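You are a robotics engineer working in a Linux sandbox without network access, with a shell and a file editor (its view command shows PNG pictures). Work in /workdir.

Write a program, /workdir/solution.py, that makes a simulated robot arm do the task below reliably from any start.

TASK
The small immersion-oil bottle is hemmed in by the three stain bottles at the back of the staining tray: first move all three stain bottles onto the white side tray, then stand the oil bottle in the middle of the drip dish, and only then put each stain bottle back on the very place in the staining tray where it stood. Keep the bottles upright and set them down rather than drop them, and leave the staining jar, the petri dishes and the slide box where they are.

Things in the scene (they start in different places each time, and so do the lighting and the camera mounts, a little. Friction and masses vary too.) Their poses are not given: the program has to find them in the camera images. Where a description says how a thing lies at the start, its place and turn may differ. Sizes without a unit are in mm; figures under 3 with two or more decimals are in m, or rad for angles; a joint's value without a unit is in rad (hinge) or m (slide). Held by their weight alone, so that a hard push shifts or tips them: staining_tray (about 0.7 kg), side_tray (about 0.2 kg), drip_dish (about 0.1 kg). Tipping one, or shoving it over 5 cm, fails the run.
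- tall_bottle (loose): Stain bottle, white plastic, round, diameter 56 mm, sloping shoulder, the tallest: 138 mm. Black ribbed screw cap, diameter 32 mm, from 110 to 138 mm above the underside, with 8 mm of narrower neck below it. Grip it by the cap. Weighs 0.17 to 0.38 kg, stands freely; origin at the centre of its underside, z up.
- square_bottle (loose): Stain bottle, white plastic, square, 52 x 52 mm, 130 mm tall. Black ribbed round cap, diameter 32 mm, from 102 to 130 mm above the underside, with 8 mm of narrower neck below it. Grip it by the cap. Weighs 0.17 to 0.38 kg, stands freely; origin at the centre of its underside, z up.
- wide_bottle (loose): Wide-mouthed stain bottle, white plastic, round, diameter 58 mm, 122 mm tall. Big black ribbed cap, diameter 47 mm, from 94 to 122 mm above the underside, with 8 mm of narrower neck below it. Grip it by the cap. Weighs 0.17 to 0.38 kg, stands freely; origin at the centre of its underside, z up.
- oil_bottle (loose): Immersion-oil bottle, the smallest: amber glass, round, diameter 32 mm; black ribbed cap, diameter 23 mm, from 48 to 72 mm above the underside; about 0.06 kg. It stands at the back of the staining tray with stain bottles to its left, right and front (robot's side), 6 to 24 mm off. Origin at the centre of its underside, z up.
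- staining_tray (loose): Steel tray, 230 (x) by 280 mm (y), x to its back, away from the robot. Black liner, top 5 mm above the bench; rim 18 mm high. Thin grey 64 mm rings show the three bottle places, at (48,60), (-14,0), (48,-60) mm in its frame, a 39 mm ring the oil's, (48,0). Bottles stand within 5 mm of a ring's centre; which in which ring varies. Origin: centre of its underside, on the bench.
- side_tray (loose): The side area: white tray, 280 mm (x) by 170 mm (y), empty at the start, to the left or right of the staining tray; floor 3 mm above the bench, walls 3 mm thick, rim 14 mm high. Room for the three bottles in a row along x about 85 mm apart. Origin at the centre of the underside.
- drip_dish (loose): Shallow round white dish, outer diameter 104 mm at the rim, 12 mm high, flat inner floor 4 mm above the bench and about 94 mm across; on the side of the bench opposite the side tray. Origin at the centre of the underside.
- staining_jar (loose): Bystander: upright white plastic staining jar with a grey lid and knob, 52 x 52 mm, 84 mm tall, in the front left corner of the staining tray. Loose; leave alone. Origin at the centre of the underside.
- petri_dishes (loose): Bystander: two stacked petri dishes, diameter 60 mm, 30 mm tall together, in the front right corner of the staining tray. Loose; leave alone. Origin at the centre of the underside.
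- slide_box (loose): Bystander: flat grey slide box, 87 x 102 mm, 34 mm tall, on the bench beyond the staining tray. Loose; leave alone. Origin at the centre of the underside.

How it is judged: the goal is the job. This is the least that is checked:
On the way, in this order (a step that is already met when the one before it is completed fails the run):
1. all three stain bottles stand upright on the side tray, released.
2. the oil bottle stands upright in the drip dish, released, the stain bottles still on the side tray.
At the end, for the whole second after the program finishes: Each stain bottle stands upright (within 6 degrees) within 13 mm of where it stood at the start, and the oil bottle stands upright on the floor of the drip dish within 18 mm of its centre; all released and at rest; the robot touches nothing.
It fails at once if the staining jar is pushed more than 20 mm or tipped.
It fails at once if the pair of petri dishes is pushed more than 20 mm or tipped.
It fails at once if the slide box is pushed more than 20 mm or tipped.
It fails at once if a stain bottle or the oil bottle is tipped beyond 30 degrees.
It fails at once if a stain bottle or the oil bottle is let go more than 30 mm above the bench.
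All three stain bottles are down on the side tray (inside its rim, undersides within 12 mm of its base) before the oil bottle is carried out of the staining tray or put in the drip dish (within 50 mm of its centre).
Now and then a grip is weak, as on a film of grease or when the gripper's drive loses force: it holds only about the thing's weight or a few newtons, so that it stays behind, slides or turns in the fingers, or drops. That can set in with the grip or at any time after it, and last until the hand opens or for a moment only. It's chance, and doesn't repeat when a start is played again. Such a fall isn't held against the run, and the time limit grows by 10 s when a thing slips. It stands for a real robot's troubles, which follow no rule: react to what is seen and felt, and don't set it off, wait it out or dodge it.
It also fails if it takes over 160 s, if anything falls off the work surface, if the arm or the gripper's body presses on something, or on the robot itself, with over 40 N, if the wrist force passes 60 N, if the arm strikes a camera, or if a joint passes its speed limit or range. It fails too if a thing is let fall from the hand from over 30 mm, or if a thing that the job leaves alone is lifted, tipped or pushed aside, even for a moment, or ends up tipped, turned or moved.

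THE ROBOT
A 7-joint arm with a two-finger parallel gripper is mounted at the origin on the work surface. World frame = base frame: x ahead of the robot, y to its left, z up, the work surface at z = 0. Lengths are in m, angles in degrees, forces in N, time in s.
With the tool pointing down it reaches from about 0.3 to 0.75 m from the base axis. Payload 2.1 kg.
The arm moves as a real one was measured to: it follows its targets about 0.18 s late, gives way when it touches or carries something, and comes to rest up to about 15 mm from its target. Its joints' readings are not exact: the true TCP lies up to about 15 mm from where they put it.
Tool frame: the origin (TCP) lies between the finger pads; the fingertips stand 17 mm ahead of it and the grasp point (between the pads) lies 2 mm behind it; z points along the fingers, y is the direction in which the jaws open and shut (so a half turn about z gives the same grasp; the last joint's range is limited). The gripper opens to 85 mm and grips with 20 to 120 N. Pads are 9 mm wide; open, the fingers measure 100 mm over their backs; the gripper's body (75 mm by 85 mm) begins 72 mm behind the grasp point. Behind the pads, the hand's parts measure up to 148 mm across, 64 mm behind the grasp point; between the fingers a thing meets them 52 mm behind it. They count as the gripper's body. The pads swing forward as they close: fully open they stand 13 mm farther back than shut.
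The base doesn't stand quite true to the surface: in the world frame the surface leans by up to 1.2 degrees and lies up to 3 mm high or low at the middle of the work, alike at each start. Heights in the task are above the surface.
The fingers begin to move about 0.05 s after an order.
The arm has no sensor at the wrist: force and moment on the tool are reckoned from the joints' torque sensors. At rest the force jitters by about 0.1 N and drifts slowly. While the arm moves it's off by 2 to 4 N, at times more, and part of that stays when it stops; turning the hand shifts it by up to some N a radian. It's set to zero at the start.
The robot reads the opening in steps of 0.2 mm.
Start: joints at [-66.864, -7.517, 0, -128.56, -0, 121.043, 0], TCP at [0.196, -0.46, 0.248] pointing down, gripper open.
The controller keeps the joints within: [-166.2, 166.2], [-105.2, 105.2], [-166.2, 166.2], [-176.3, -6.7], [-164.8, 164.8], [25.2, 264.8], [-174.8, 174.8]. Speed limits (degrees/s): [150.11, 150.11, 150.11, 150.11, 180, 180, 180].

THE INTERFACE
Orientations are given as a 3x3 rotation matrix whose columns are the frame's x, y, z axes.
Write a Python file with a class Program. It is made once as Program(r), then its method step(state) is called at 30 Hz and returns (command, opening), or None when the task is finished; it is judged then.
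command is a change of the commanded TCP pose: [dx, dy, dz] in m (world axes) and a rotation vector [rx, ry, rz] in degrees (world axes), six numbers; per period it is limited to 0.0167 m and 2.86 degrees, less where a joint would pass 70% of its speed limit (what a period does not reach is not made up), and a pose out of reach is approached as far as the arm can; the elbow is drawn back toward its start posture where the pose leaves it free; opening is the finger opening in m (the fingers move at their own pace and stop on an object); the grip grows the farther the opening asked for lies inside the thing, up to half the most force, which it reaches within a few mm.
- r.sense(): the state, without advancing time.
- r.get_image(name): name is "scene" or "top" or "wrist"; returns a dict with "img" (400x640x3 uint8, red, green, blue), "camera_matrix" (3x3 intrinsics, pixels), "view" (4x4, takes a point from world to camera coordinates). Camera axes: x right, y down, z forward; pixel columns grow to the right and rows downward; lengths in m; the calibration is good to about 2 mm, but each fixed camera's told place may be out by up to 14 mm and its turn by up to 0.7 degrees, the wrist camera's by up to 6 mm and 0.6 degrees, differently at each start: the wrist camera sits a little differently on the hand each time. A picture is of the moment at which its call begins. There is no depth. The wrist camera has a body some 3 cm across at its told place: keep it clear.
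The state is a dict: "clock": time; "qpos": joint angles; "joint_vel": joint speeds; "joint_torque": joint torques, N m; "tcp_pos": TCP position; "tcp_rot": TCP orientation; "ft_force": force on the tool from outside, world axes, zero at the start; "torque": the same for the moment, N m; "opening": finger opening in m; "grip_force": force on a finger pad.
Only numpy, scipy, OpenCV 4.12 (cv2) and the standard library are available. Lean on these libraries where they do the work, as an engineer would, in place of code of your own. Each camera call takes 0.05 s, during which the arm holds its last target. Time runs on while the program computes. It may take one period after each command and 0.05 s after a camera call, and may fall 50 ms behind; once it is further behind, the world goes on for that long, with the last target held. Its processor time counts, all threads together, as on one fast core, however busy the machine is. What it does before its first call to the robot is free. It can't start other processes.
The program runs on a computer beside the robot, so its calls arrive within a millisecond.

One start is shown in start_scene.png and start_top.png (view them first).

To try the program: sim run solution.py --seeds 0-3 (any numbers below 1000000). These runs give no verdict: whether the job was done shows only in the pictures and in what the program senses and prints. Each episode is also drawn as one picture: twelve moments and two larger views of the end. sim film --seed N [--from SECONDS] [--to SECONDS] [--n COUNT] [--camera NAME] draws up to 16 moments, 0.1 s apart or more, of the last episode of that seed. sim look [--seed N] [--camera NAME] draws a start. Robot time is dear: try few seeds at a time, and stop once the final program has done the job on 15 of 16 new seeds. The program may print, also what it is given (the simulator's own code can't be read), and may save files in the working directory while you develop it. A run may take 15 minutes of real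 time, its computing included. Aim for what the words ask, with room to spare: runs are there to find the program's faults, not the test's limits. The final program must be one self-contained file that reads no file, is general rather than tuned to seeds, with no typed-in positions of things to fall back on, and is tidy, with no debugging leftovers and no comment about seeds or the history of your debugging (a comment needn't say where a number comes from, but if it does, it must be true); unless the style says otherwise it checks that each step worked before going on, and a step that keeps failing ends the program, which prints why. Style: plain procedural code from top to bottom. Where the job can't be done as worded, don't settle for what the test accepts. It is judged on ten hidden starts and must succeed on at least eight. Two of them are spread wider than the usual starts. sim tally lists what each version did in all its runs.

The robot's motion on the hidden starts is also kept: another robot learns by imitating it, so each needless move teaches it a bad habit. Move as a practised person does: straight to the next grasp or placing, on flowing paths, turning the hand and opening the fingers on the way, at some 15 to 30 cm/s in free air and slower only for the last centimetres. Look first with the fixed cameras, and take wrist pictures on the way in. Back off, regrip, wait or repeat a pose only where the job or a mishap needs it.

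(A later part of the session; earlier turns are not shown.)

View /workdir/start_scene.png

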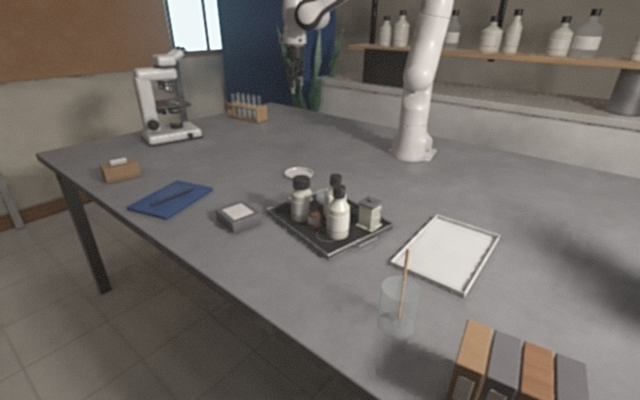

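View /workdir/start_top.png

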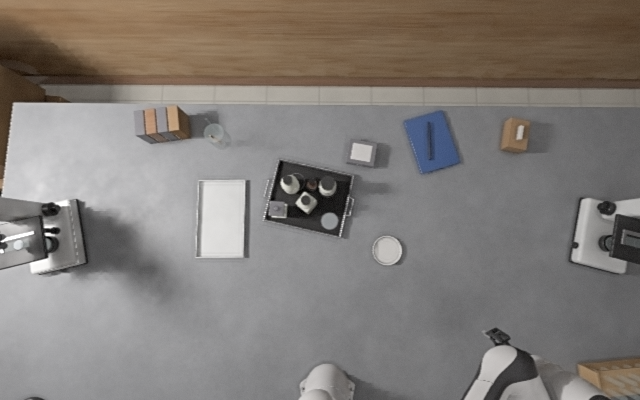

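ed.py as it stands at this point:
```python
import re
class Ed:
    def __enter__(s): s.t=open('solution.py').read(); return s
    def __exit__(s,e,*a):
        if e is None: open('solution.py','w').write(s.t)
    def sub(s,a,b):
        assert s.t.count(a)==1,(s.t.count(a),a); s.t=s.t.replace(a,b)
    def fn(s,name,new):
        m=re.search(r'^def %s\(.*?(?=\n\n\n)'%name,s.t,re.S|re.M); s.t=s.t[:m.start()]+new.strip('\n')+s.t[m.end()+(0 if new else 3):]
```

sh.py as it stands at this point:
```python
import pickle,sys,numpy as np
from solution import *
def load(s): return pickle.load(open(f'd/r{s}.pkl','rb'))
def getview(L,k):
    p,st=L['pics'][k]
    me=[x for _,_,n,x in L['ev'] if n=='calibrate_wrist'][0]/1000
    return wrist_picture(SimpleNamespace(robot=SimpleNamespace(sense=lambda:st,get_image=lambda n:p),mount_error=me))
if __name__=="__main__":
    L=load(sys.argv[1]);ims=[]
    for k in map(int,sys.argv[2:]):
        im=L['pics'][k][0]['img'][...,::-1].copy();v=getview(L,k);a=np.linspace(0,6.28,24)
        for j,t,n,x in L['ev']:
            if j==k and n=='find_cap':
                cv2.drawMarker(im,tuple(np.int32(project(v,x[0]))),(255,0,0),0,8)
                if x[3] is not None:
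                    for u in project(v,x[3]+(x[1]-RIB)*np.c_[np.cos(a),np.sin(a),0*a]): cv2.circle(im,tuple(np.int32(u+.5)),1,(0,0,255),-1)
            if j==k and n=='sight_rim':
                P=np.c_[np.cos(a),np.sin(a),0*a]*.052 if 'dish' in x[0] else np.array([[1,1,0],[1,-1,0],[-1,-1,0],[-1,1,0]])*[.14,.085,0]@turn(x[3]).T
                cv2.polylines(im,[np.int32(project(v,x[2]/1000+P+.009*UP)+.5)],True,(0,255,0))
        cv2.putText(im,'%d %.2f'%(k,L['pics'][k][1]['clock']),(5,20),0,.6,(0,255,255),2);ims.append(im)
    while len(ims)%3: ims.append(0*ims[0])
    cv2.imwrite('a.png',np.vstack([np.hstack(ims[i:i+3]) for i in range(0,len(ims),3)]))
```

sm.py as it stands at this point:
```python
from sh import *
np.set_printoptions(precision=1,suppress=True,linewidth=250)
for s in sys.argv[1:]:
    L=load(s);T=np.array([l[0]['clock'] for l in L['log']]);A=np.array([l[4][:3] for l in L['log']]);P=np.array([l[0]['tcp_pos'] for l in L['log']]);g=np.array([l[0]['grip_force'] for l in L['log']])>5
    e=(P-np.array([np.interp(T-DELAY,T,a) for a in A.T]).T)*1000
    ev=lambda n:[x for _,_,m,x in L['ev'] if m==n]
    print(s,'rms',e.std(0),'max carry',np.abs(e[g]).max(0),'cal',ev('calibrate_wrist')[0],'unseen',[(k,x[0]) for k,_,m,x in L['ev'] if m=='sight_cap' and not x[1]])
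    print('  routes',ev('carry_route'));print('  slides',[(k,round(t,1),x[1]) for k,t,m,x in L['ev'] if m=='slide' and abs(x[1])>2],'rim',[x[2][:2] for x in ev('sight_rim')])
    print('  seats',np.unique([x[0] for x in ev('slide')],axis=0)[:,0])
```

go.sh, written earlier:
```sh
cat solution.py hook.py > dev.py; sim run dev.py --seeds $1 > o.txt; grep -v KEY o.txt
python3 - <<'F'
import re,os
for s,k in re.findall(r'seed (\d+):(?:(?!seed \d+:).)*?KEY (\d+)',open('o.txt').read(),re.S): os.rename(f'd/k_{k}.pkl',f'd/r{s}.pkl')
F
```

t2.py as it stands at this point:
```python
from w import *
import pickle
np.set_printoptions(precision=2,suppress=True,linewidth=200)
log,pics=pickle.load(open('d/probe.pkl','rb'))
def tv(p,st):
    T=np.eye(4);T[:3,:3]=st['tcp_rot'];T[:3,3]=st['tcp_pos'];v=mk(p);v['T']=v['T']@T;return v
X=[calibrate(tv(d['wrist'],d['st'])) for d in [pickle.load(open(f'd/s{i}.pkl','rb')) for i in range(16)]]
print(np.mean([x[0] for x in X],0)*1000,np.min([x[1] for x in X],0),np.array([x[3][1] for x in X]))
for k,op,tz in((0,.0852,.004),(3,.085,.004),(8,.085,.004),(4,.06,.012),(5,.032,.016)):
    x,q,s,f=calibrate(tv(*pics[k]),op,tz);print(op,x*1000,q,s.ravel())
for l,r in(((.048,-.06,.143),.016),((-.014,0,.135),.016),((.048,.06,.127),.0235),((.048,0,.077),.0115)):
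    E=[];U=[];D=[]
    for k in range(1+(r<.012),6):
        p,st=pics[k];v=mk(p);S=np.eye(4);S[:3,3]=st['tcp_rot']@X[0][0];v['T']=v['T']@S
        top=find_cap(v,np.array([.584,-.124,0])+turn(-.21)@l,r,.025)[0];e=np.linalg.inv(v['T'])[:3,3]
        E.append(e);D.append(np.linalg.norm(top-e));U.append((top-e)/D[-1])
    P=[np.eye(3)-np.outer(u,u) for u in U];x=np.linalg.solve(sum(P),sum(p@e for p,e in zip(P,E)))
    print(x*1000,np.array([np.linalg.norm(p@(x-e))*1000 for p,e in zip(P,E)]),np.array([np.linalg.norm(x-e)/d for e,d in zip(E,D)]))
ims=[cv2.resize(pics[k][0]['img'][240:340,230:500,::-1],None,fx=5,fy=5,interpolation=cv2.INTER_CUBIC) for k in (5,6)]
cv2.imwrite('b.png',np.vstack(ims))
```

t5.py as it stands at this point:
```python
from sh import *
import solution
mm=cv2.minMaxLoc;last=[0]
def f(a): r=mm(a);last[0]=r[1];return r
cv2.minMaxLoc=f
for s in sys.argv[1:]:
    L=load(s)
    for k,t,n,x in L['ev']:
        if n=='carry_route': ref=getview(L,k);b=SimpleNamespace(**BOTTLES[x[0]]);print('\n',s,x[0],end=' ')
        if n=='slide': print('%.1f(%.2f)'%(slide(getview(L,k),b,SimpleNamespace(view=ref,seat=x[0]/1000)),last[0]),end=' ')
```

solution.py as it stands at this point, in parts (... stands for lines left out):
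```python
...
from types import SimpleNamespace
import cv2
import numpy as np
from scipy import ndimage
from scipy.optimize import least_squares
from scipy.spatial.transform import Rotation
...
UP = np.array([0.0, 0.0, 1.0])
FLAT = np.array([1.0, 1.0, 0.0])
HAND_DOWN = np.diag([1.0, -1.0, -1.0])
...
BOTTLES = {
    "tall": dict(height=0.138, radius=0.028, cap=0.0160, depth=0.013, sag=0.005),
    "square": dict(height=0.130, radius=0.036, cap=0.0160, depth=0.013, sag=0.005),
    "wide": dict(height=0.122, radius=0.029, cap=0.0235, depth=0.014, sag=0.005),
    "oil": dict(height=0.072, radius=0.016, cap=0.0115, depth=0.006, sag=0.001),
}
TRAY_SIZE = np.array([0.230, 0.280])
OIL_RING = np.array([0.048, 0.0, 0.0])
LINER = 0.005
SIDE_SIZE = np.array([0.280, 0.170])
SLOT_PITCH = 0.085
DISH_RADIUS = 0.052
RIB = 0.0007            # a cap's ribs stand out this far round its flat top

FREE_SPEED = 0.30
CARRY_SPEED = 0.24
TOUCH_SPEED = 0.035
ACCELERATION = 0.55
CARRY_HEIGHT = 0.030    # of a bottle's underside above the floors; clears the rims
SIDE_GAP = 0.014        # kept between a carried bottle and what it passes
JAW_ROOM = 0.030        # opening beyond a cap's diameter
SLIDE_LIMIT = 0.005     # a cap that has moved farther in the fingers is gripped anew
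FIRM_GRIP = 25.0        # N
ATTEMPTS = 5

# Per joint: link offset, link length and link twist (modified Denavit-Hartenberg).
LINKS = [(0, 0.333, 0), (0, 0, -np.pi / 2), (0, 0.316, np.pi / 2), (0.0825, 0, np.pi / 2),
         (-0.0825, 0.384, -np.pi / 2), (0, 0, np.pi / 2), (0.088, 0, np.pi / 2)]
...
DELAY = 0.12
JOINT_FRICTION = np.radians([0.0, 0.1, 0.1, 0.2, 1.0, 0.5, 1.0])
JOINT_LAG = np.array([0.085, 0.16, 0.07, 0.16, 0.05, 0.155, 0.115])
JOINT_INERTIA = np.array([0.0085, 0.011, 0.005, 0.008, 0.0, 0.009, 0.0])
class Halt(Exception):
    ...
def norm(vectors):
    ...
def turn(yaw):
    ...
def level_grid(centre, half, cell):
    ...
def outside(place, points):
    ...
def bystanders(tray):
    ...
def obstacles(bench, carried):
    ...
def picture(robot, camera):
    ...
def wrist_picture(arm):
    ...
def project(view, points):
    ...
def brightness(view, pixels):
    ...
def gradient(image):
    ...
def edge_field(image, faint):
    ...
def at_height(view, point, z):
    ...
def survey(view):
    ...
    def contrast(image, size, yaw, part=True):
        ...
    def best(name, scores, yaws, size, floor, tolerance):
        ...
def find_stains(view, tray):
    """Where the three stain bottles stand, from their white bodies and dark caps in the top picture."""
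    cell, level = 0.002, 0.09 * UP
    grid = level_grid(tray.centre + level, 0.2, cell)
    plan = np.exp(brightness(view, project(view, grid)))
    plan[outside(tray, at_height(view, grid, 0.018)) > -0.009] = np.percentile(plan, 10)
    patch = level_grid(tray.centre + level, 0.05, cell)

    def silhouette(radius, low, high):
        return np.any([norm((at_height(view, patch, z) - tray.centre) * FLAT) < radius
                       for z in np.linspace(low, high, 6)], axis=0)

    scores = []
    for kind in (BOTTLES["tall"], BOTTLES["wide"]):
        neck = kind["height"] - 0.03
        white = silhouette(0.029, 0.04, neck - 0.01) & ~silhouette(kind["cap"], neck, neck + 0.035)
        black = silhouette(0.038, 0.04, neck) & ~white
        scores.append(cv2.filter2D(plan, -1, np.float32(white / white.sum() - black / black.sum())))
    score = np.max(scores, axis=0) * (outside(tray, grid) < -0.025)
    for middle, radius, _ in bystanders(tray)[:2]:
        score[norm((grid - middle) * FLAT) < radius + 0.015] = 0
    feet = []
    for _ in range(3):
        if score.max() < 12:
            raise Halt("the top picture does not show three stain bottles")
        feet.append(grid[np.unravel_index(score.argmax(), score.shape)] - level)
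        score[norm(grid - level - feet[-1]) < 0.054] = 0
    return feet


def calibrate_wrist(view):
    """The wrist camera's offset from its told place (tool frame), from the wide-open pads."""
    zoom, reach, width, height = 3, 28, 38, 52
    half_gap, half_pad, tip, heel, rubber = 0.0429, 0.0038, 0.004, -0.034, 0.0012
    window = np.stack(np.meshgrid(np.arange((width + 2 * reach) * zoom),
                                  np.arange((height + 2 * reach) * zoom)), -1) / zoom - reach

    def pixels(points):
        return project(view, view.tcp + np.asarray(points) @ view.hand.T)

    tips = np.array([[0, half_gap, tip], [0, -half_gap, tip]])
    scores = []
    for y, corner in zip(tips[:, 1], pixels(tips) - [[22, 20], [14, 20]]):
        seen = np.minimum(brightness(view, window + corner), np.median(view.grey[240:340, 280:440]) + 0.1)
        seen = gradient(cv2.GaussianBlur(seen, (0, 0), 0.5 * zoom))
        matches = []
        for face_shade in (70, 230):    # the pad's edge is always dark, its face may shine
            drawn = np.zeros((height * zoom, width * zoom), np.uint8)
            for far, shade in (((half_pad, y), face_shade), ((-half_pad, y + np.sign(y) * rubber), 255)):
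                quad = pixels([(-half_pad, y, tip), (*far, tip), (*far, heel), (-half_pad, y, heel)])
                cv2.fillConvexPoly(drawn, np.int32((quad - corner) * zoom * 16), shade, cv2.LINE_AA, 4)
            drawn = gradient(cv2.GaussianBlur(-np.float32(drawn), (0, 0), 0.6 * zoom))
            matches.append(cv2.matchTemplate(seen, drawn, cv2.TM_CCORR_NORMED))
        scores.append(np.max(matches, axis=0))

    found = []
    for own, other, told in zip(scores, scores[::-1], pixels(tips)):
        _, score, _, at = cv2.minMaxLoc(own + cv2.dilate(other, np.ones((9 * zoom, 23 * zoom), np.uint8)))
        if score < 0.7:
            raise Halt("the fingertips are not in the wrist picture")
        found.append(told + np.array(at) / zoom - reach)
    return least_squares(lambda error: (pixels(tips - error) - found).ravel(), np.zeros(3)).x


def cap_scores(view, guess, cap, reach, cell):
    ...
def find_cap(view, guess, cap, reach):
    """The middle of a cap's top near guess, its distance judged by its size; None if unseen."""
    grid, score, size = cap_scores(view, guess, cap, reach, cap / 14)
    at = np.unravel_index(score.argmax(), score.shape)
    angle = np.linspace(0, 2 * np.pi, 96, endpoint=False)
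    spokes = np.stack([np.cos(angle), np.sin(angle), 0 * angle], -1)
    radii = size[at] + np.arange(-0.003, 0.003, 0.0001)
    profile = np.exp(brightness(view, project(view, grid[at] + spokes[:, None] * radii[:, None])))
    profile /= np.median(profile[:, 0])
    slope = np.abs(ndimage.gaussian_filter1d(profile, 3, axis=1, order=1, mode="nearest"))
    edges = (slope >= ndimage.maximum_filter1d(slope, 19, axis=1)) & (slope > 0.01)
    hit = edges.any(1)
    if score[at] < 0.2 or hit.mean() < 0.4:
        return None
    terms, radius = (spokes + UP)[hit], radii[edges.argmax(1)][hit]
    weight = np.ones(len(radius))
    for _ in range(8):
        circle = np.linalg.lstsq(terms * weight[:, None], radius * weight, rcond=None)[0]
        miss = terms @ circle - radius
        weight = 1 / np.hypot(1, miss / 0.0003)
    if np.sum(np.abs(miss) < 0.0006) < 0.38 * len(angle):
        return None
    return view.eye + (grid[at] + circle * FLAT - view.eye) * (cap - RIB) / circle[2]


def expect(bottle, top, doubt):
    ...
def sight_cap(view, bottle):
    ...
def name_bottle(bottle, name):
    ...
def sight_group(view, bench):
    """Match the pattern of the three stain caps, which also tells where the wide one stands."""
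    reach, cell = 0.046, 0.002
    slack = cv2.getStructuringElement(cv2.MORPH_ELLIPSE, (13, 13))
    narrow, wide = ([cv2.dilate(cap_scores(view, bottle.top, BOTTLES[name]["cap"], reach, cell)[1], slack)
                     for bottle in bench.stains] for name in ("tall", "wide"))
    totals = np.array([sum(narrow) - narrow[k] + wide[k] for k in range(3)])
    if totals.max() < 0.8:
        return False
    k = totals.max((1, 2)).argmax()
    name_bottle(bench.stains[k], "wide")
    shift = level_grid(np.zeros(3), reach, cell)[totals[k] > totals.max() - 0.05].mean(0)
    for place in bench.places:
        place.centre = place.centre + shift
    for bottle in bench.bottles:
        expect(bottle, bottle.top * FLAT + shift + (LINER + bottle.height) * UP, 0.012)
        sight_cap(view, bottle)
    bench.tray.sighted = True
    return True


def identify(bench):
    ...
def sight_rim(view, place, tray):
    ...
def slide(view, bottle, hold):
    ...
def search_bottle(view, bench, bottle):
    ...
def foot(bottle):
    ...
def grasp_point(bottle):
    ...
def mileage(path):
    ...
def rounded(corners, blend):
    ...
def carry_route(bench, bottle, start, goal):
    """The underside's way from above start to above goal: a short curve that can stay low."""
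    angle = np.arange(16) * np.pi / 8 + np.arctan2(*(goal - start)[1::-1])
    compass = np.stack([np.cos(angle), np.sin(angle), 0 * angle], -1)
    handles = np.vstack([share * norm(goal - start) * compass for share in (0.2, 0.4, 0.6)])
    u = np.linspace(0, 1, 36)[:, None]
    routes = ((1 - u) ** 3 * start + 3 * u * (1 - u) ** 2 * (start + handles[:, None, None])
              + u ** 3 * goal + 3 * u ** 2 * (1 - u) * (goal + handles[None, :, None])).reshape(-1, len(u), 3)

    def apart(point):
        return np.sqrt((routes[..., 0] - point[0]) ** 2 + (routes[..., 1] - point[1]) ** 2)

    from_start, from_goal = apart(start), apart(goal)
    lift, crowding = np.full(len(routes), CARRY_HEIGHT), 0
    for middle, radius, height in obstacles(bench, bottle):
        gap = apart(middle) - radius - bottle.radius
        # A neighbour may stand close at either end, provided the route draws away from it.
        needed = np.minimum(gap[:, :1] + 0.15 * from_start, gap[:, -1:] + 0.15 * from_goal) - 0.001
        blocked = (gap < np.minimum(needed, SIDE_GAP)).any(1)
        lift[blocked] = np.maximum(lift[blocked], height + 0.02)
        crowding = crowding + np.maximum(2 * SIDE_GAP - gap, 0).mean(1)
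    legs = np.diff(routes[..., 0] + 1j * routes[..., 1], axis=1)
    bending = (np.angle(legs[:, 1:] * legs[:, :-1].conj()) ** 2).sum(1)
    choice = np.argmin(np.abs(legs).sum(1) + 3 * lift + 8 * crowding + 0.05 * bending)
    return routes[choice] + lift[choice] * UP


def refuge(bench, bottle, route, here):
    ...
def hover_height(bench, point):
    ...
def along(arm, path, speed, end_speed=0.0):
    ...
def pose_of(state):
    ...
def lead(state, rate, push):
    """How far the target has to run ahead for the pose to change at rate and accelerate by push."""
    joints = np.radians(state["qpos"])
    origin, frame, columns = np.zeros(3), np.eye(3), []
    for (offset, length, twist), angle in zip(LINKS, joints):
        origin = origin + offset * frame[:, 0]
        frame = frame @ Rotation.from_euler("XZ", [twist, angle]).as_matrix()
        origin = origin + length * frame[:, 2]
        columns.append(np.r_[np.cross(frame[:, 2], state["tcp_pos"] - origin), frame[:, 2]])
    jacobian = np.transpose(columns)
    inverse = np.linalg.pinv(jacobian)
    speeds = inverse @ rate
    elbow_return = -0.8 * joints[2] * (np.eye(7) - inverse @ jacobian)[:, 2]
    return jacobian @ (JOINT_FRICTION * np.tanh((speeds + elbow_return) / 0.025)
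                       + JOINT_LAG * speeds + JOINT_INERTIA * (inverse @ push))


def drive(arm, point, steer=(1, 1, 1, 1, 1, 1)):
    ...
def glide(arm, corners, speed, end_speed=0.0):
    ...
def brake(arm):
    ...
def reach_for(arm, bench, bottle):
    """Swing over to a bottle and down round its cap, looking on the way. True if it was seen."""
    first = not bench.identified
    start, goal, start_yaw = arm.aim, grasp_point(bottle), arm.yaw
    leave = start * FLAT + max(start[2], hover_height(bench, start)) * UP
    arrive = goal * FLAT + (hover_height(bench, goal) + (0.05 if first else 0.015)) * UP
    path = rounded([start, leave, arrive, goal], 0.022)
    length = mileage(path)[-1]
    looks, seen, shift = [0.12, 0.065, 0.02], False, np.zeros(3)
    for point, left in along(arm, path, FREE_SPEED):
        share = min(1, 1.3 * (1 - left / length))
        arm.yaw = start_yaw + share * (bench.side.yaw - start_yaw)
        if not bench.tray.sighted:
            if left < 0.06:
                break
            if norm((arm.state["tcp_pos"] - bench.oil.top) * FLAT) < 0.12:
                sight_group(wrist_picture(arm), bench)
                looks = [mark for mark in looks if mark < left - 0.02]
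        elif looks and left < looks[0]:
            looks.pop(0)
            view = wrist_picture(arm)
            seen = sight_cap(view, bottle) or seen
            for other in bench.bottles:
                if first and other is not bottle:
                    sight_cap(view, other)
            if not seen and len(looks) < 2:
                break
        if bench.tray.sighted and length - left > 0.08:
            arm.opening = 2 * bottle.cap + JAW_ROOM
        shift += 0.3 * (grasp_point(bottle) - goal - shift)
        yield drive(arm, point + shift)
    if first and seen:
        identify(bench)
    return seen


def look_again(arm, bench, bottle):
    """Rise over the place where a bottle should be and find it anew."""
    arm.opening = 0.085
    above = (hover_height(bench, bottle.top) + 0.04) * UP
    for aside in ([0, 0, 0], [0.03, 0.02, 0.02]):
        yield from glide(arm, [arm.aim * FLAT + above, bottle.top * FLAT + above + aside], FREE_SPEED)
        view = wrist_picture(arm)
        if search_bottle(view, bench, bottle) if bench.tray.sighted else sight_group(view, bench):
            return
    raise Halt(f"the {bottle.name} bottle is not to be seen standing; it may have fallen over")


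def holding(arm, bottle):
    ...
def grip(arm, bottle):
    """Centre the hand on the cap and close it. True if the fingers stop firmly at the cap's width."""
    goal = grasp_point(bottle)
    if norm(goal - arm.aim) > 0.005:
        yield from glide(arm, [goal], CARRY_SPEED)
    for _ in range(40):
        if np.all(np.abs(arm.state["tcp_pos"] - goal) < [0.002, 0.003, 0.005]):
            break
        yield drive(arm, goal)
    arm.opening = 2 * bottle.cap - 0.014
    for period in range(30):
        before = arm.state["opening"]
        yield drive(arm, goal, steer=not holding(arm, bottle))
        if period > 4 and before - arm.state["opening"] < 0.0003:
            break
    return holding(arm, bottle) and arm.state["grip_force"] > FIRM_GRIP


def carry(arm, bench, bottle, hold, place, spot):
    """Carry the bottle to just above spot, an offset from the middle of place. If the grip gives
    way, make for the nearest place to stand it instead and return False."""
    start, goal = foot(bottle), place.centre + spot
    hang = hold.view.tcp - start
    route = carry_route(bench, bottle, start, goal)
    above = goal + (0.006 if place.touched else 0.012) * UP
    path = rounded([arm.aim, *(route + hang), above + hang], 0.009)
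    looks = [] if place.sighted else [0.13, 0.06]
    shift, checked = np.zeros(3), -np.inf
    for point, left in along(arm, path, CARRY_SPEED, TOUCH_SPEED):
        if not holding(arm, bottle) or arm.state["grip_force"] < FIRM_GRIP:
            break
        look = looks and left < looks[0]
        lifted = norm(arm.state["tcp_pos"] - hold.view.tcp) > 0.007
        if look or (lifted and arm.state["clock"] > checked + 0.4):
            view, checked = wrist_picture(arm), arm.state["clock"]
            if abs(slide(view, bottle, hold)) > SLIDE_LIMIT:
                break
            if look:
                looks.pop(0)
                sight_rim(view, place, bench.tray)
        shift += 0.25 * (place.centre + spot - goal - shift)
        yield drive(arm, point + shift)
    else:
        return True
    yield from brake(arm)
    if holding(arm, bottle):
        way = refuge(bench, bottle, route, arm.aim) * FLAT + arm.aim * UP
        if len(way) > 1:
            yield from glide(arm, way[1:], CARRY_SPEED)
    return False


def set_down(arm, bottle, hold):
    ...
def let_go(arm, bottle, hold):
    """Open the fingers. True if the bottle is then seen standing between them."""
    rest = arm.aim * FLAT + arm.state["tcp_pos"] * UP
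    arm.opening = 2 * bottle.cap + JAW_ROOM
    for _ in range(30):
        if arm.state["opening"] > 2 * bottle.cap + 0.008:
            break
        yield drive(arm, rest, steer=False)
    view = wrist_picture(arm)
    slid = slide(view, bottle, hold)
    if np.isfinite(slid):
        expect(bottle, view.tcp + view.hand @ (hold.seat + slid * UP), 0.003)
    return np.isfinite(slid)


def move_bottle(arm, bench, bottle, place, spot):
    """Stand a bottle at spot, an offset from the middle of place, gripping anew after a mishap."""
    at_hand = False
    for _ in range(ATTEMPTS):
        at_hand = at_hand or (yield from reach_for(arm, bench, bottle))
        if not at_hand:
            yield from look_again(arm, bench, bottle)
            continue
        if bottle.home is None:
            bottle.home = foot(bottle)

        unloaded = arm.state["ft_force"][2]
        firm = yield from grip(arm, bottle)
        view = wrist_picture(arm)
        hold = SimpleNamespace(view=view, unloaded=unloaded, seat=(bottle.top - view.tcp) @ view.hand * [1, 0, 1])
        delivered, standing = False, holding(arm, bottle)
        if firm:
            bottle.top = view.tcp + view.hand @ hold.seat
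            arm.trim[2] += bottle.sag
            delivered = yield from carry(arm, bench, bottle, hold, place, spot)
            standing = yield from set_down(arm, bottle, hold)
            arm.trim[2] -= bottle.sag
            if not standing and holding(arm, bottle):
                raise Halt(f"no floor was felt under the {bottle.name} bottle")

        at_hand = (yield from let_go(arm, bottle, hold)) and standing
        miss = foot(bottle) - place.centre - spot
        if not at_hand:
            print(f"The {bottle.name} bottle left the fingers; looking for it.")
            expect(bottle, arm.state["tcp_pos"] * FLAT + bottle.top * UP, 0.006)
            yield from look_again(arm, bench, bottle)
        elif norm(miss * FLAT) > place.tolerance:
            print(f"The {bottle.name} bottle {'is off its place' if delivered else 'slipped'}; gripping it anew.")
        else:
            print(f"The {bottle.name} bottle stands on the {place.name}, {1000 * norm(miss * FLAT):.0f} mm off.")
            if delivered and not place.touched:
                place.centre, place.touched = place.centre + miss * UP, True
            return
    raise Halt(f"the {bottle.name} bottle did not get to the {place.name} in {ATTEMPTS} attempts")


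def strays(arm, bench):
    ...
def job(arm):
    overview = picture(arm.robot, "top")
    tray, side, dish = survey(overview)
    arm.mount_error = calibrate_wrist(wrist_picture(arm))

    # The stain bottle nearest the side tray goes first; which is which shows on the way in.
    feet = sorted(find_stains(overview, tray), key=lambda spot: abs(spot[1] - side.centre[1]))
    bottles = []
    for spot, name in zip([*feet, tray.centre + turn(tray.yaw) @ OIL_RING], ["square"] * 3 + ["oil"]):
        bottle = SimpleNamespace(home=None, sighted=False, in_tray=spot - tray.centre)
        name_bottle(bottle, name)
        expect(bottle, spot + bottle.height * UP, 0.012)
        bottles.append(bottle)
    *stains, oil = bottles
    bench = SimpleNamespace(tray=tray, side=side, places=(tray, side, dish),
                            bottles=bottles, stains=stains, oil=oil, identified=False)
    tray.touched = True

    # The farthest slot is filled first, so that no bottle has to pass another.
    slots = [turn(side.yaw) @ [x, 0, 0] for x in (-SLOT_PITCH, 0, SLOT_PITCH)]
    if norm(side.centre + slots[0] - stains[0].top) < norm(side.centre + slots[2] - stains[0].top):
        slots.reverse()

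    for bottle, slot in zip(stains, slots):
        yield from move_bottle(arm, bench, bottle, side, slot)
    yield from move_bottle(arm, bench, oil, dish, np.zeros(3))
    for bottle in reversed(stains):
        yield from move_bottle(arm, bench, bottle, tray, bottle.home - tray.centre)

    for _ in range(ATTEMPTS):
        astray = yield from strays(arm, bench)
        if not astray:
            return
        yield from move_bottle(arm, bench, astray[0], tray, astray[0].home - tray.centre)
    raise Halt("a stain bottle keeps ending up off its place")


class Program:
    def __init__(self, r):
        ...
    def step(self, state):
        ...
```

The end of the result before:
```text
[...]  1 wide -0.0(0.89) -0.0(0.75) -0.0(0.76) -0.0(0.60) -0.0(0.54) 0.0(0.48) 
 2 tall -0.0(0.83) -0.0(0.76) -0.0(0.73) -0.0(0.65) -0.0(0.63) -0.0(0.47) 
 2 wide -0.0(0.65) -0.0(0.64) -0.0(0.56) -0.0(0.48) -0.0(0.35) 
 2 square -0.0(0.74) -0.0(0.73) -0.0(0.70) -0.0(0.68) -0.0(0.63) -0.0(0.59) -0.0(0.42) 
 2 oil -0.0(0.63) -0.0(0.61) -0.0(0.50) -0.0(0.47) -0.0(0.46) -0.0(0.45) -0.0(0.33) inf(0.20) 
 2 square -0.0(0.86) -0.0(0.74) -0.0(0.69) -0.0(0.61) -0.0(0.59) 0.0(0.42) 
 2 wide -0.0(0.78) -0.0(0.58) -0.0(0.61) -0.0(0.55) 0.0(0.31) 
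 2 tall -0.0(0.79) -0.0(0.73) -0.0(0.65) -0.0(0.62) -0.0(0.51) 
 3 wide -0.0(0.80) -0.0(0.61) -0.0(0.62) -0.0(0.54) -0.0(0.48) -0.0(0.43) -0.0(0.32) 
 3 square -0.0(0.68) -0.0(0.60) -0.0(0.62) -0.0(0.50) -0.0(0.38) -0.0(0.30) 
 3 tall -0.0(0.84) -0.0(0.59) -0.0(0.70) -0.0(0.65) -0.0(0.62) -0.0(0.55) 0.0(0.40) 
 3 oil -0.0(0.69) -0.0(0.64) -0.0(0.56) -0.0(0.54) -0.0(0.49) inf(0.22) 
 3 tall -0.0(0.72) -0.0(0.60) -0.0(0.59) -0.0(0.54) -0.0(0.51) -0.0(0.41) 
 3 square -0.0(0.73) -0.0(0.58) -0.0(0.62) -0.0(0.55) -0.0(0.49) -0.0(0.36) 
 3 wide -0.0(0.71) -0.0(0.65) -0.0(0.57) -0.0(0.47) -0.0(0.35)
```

```bash
cd /workdir; python3 - <<'E'
from ed import Ed
import re
with Ed() as e:
    e.t=re.sub(r"JOINT_FRICTION = .*\nJOINT_LAG = .*\nJOINT_INERTIA = .*\n","""JOINT_FRICTION = np.radians([0.1, 0.2, 0.08, 0.31, 0.75, 0.33, 0.65])
JOINT_LAG = np.diag([0.082, 0.132, 0.063, 0.154, 0.045, 0.136, 0.105])
JOINT_LAG[1, 3], JOINT_LAG[3, 1] = 0.032, 0.020     # shoulder and elbow drag on each other
JOINT_INERTIA = np.array([0.0095, 0.0115, 0.0055, 0.008, 0.0025, 0.0095, 0.002])
""",e.t)
    e.sub("JOINT_LAG * speeds","JOINT_LAG @ speeds");e.t=e.t.replace("sag=0.005","sag=0.007").replace("sag=0.001","sag=0.002")
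    e.fn('slide','''
def held_edges(view, bottle, seat, margin):
    """The edges in the part of the picture that a cap fills whose top is at seat (tool frame)."""
    middle = project(view, view.tcp + view.hand @ (seat + 0.01 * UP))
    size = round(3600 * bottle.cap) + 2 * margin, round(5200 * bottle.cap) + 44 + 2 * margin
    return edge_field(cv2.GaussianBlur(cv2.getRectSubPix(view.grey, size, tuple(middle)), (0, 0), 1.3), 0.15)[..., :2]


def slide(view, bottle, hold):
    """How far a cap has moved along the fingers since the grip; inf if it is not recognised."""
    reach = 20
    edges = held_edges(view, bottle, hold.seat, reach)
    _, score, _, (column, row) = cv2.minMaxLoc(cv2.matchTemplate(edges, hold.edges, cv2.TM_CCORR_NORMED))
    if score < 0.3:
        return np.inf
    # The remembered look follows the light, which changes along the way.
    height, width = hold.edges.shape[:2]
    hold.edges = 0.6 * hold.edges + 0.4 * edges[row:row + height, column:column + width]
    top, lower = project(view, view.tcp + (hold.seat + np.outer([0, 0.01], UP)) @ view.hand.T)
    return 0.01 * (row - reach) / (lower[1] - top[1])
''')
    e.sub('''        hold = SimpleNamespace(view=view, unloaded=unloaded, seat=(bottle.top - view.tcp) @ view.hand * [1, 0, 1])
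''','''        seat = (bottle.top - view.tcp) @ view.hand * [1, 0, 1]
        hold = SimpleNamespace(tcp=view.tcp, seat=seat, edges=held_edges(view, bottle, seat, 0), unloaded=unloaded)
''')
    e.t=e.t.replace("hold.view.tcp","hold.tcp")
    # local lift
    e.sub("lift, crowding = np.full(len(routes), CARRY_HEIGHT), 0","lift, crowding = np.full(routes.shape[:2], CARRY_HEIGHT), 0")
    e.sub("""SIDE_GAP)).any(1)
        lift[blocked] = np.maximum(lift[blocked], height + 0.02)
""","""SIDE_GAP)).any(1, keepdims=True)
        lift = np.maximum(lift, (height + 0.02) * (blocked & (gap < 2 * SIDE_GAP)))
""")
    e.sub("3 * lift + 8","3 * lift.max(1) + 8")
    e.sub("    return routes[choice] + lift[choice] * UP","""    run = mileage(routes[choice])
    ramped = (lift[choice] - 0.4 * np.abs(run - run[:, None])).max(1)
    return routes[choice] + np.outer(ramped, UP)""")
    e.sub("SIDE_GAP = 0.014","SIDE_GAP = 0.016")
    e.sub("""        way = refuge(bench, bottle, route, arm.aim) * FLAT + arm.aim * UP
""","""        way = refuge(bench, bottle, route, arm.aim) + hang
""")
    # top picture's vote for the wide bottle
    e.sub('''"""Where the three stain bottles stand, from their white bodies and dark caps in the top picture."""''','''"""Where the three stain bottles stand, from their white bodies and dark caps in the top
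    picture, and for each how much more it looks like the wide one than like the others."""''')
    e.sub("    feet = []\n","    found = []\n")
    e.sub("""        feet.append(grid[np.unravel_index(score.argmax(), score.shape)] - level)
        score[norm(grid - level - feet[-1]) < 0.054] = 0
    return feet""","""        at = np.unravel_index(score.argmax(), score.shape)
        found.append((grid[at] - level, (scores[1][at] - scores[0][at]) / score[at]))
        score[norm(grid - grid[at]) < 0.054] = 0
    return found""")
    e.sub("    feet = sorted(find_stains(overview, tray), key=lambda spot: abs(spot[1] - side.centre[1]))\n","    finds = sorted(find_stains(overview, tray), key=lambda find: abs(find[0][1] - side.centre[1]))\n    finds.append((tray.centre + turn(tray.yaw) @ OIL_RING, 0))\n")
    e.sub("for spot, name in zip([*feet, tray.centre + turn(tray.yaw) @ OIL_RING]","for (spot, wideness), name in zip(finds")
    e.sub("sighted=False, in_tray","sighted=False, wideness=wideness, in_tray")
    e.sub("+ wide[k] for k","+ wide[k] + 0.5 * bench.stains[k].wideness for k")
E
sed -i "s/if n=='carry_route': ref=getview(L,k);/if n=='carry_route': ref=getview(L,k);H=None;/; s/if n=='slide': print.*/if n=='slide': H=H or SimpleNamespace(seat=x[0]\/1000,edges=held_edges(ref,b,x[0]\/1000,0)); print('%.1f(%.2f)'%(1000*slide(getview(L,k),b,H),last[0]),end=' ')/" t5.py; python3 t5.py 1 2 3
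python3 - <<'E'
from sh import *
top=lambda p:picture(SimpleNamespace(get_image=lambda n:p),'top');print()
for i in range(16):
    v=top(pickle.load(open(f'd/s{i}.pkl','rb'))['top']);tray=survey(v)[0]
    print(i,[round(float(w),2) for f,w in sorted(find_stains(v,tray),key=lambda f:-f[0][1])])
E
```

```text

 1 wide -0.0(0.87) -0.0(0.67) -0.0(0.68) -0.0(0.83) -0.0(0.76) -0.0(0.82) -4.0(0.74) 
 1 tall -0.0(0.72) -0.0(0.69) -0.0(0.70) -0.0(0.74) -0.0(0.79) -2.6(0.70) 
 1 square -0.0(0.72) -0.0(0.72) -0.0(0.83) -0.0(0.74) -0.0(0.67) -0.0(0.80) -0.0(0.84) -2.6(0.72) 
 1 oil -0.0(0.65) -0.0(0.75) -0.0(0.78) -0.0(0.68) -0.0(0.73) 1.9(0.61) 
 1 square -0.0(0.86) -0.0(0.87) -0.0(0.88) -0.0(0.71) -0.0(0.82) -0.0(0.87) 5.6(0.57) 
 1 tall -0.0(0.82) -0.0(0.75) -0.0(0.83) -0.0(0.72) -0.0(0.78) 4.9(0.64) 
 1 wide -0.0(0.89) -0.0(0.79) -0.0(0.84) -0.0(0.72) -0.0(0.69) 3.4(0.66) 
 2 tall -0.0(0.83) -0.0(0.81) -0.0(0.83) -0.0(0.78) -0.0(0.79) -3.2(0.60) 
 2 wide -0.0(0.65) -0.0(0.69) -0.0(0.69) -0.0(0.68) -0.8(0.59) 
 2 square -0.0(0.74) -0.0(0.77) -0.0(0.81) -0.0(0.77) -0.0(0.75) -0.0(0.77) -1.7(0.59) 
 2 oil -0.0(0.63) -0.0(0.71) -0.0(0.67) -0.0(0.74) -0.0(0.85) -0.0(0.84) -0.0(0.72) 0.9(0.47) 
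 2 square -0.0(0.86) -0.0(0.78) -0.0(0.77) -0.0(0.77) -0.0(0.83) 3.2(0.48) 
 2 wide -0.0(0.78) -0.0(0.65) -0.0(0.69) -0.0(0.71) 1.6(0.43) 
 2 tall -0.0(0.79) -0.0(0.78) -0.0(0.75) -0.0(0.77) -0.0(0.67) 
 3 wide -0.0(0.80) -0.0(0.67) -0.0(0.72) -0.0(0.74) -0.0(0.71) -0.0(0.68) -0.8(0.53) 
 3 square -0.0(0.68) -0.0(0.64) -0.0(0.73) -0.0(0.68) -0.0(0.64) -0.8(0.53) 
 3 tall -0.0(0.84) -0.0(0.63) -0.0(0.79) -0.0(0.78) -0.0(0.71) -0.0(0.75) 1.6(0.56) 
 3 oil -0.0(0.69) -0.0(0.71) -0.0(0.70) -0.0(0.62) -0.0(0.71) -0.9(0.39) 
 3 tall -0.0(0.72) -0.0(0.68) -0.0(0.73) -0.0(0.75) -0.0(0.81) -0.9(0.60) 
 3 square -0.0(0.73) -0.0(0.64) -0.0(0.72) -0.0(0.73) -0.0(0.68) -0.9(0.56) 
 3 wide -0.0(0.71) -0.0(0.71) -0.0(0.68) -0.0(0.64) -0.8(0.52) 
0 [0.37, -0.15, -0.14]
1 [-0.36, -0.53, 0.2]
2 [-0.23, 0.36, -0.24]
3 [0.39, -0.16, -0.15]
4 [0.4, -0.28, -0.27]
5 [-0.3, -0.28, 0.36]
6 [-0.45, 0.15, -0.58]
7 [-0.32, -0.56, -0.24]
8 [0.3, -0.39, -0.45]
9 [-0.36, -0.41, 0.3]
10 [-0.34, -0.48, -0.23]
11 [0.38, -0.44, -0.65]
12 [0.41, -0.33, -0.5]
13 [-0.37, 0.24, -0.55]
14 [-0.31, 0.12, -0.42]
15 [-0.37, 0.26, -0.43]
```

```bash
cd /workdir; python3 - <<'E'
from ed import Ed
with Ed() as e:
    e.sub("""    for _ in range(40):
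        if np.all(np.abs(arm.state["tcp_pos"] - goal) < [0.002, 0.003, 0.005]):
            break
        yield drive(arm, goal)
""","""    for _ in range(40):
        before = arm.state["tcp_pos"]
        yield drive(arm, goal)
        when_shut = before + 4 * (arm.state["tcp_pos"] - before)
        if np.all(np.abs(when_shut - goal) < [0.002, 0.003, 0.005]):
            break
""")
    e.sub("""    rest = arm.aim * FLAT + arm.state["tcp_pos"] * UP
""","""    rest = arm.aim * FLAT + arm.state["tcp_pos"] * UP
    top = arm.state["tcp_pos"] + arm.state["tcp_rot"] @ hold.seat
""")
    e.sub("""    view = wrist_picture(arm)
    slid = slide(view, bottle, hold)
""","""    slid = slide(wrist_picture(arm), bottle, hold)
""")
    e.sub("view.tcp + view.hand @ (hold.seat + slid * UP), 0.003","top - slid * UP if abs(slid) > SLIDE_LIMIT else top, 0.003")
E
bash go.sh 4-9 | grep -v drawn; python3 sm.py 4 5 6 7 8 9
```

```text
seed 4: ran (48.71 s, 0.61 s of it while the program computed)
  peaks (forces smoothed over 0.04 s; joint_speed as a share of its limit): {'wrist_N': 8.38, 'joint_speed': 0.47}
  printed:
    The wide bottle stands on the side tray, 1 mm off.
    The tall bottle stands on the side tray, 1 mm off.
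    The square bottle stands on the side tray, 3 mm off.
    The oil bottle stands on the drip dish, 2 mm off.
    The square bottle stands on the staining tray, 1 mm off.
    The tall bottle stands on the staining tray, 2 mm off.
    The wide bottle stands on the staining tray, 2 mm off.
seed 5: ran (47.78 s, 0.53 s of it while the program computed)
  peaks (forces smoothed over 0.04 s; joint_speed as a share of its limit): {'wrist_N': 9.41, 'joint_speed': 0.28}
  printed:
    The tall bottle stands on the side tray, 1 mm off.
    The square bottle stands on the side tray, 2 mm off.
    The wide bottle stands on the side tray, 1 mm off.
    The oil bottle stands on the drip dish, 1 mm off.
    The wide bottle stands on the staining tray, 2 mm off.
    The square bottle stands on the staining tray, 1 mm off.
    The tall bottle stands on the staining tray, 4 mm off.
seed 6: ran (51.81 s, 0.76 s of it while the program computed)
  peaks (forces smoothed over 0.04 s; joint_speed as a share of its limit): {'wrist_N': 9.55, 'joint_speed': 0.25}
  printed:
    The square bottle stands on the side tray, 1 mm off.
    The wide bottle stands on the side tray, 2 mm off.
    The tall bottle stands on the side tray, 3 mm off.
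    The oil bottle left the fingers; looking for it.
    The oil bottle stands on the drip dish, 0 mm off.
    The tall bottle stands on the staining tray, 1 mm off.
    The wide bottle stands on the staining tray, 0 mm off.
    The square bottle stands on the staining tray, 0 mm off.
seed 7: ran (48.18 s, 0.62 s of it while the program computed)
  peaks (forces smoothed over 0.04 s; joint_speed as a share of its limit): {'wrist_N': 9.69, 'joint_speed': 0.42}
  printed:
    The tall bottle stands on the side tray, 0 mm off.
    The square bottle stands on the side tray, 0 mm off.
    The wide bottle stands on the side tray, 1 mm off.
    The oil bottle stands on the drip dish, 0 mm off.
    The wide bottle stands on the staining tray, 1 mm off.
    The square bottle stands on the staining tray, 1 mm off.
    The tall bottle stands on the staining tray, 1 mm off.
seed 8: ran (44.56 s, 0.51 s of it while the program computed)
  peaks (forces smoothed over 0.04 s; joint_speed as a share of its limit): {'wrist_N': 11.32, 'joint_speed': 0.26}
  printed:
    The wide bottle stands on the side tray, 2 mm off.
    The tall bottle stands on the side tray, 2 mm off.
    The square bottle stands on the side tray, 2 mm off.
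    The oil bottle stands on the drip dish, 1 mm off.
    The square bottle stands on the staining tray, 1 mm off.
    The tall bottle stands on the staining tray, 1 mm off.
    The wide bottle stands on the staining tray, 2 mm off.
seed 9: ran (49.03 s, 0.57 s of it while the program computed)
  peaks (forces smoothed over 0.04 s; joint_speed as a share of its limit): {'wrist_N': 9.13, 'joint_speed': 0.23}
  printed:
    The wide bottle stands on the side tray, 1 mm off.
    The tall bottle stands on the side tray, 1 mm off.
    The square bottle stands on the side tray, 3 mm off.
    The oil bottle stands on the drip dish, 2 mm off.
    The square bottle stands on the staining tray, 2 mm off.
    The tall bottle stands on the staining tray, 1 mm off.
    The wide bottle stands on the staining tray, 2 mm off.
6 run
4 rms [2.6 2.  2.2] max carry [6.7 7.1 9.3] cal [ 0.4  0.7 -3.2] unseen [(2, 'wide'), (2, 'oil'), (3, 'square'), (15, 'tall'), (16, 'tall'), (25, 'square')]
  routes [('wide', 30, 355, 340), ('tall', 30, 354, 304), ('square', 92, 400, 382), ('oil', 30, 322, 321), ('square', 30, 385, 380), ('tall', 30, 366, 305), ('wide', 30, 341, 326)]
  slides [(34, 21.2, 8.1)] rim [array([569.3, 197.2]), array([591.3, 197.2]), array([ 505.3, -394.8]), array([ 503.3, -394.8])]
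  seats [-1.7 -1.6 -1.1 -1.  -1.  -0.8 -0.4]
5 rms [2.2 2.3 2.5] max carry [6.4 8.5 9.4] cal [ 3.7  2.2 -1.1] unseen [(3, 'square'), (14, 'square'), (15, 'square'), (27, 'wide')]
  routes [('tall', 30, 339, 327), ('square', 86, 391, 303), ('wide', 92, 372, 355), ('oil', 30, 263, 263), ('wide', 30, 360, 355), ('square', 30, 380, 306), ('tall', 30, 351, 335)]
  slides [(13, 7.2, -2.8), (37, 20.7, -3.7), (76, 45.3, 5.4)] rim [array([418.7, 202.8]), array([410.7, 204.8]), array([ 576.7, -355.2]), array([ 576.7, -357.2])]
  seats [-3.8 -3.3 -3.2 -1.7 -1.1 -0.4 -0.4]
6 rms [2.3 2.  2.2] max carry [6.7 8.2 8.5] cal [-1.   2.5  5.4] unseen [(23, 'tall'), (51, 'tall')]
  routes [('square', 30, 319, 318), ('wide', 30, 373, 363), ('tall', 30, 463, 425), ('oil', 30, 368, 368), ('oil', 30, 368, 368), ('tall', 30, 422, 422), ('wide', 30, 380, 367), ('square', 30, 322, 320)]
  slides [(11, 6.9, -2.4), (37, 23.9, -6.0), (59, 37.3, 4.8), (78, 49.2, 3.2)] rim [array([ 471. , -332.2]), array([ 467. , -322.2]), array([423. , 389.8]), array([423. , 391.8])]
  seats [-3.6 -3.2 -2.9 -1.9 -1.4 -1.4 -0.8  0.9]
7 rms [2.5 2.1 2.2] max carry [7.7 5.8 6.6] cal [-0.6 -0.9  3.5] unseen [(2, 'square'), (3, 'square'), (14, 'square'), (15, 'square'), (24, 'wide'), (45, 'wide')]
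  routes [('tall', 30, 306, 292), ('square', 86, 358, 288), ('wide', 37, 483, 381), ('oil', 30, 392, 392), ('wide', 30, 380, 380), ('square', 30, 356, 291), ('tall', 30, 293, 283)]
  slides [(33, 20.5, 5.6)] rim [array([513. , 334.5]), array([527. , 340.5]), array([ 497. , -337.5]), array([ 497. , -337.5])]
  seats [-4.2 -3.8 -2.9 -2.6 -1.3 -0.7 -0.1]
8 rms [2.3 2.4 2.3] max carry [ 6.4  8.3 10.4] cal [-2.2 -1.4  3.1] unseen [(3, 'square'), (5, 'wide'), (5, 'oil'), (13, 'tall'), (15, 'tall')]
  routes [('wide', 30, 236, 228), ('tall', 30, 308, 289), ('square', 92, 342, 322), ('oil', 30, 411, 411), ('square', 30, 326, 322), ('tall', 30, 315, 294), ('wide', 30, 227, 219)]
  slides [(21, 12.0, 3.3), (31, 17.9, 2.5), (60, 37.1, -2.5), (68, 42.0, -2.4)] rim [array([508.2, 303.2]), array([498.2, 305.2]), array([ 462.2, -356.8]), array([ 460.2, -358.8])]
  seats [-3.7 -2.6 -2.1 -1.8 -0.8 -0.7  0.1]
9 rms [2.2 2.1 2.2] max carry [7.  6.3 6.5] cal [-0.5  3.3  2.6] unseen [(13, 'tall'), (14, 'tall'), (26, 'square'), (27, 'square')]
  routes [('wide', 30, 389, 372), ('tall', 30, 383, 337), ('square', 92, 417, 398), ('oil', 30, 278, 278), ('square', 30, 407, 402), ('tall', 30, 389, 340), ('wide', 30, 384, 370)]
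  slides [(12, 7.1, -5.1), (25, 14.2, -5.0), (59, 34.5, 2.5), (79, 46.5, 2.5)] rim [array([ 378.9, -347.7]), array([ 404.9, -343.7]), array([470.9, 276.3]), array([464.9, 264.3])]
  seats [-2.8 -2.7 -2.7 -1.8 -1.6 -1.4 -1.2]
```

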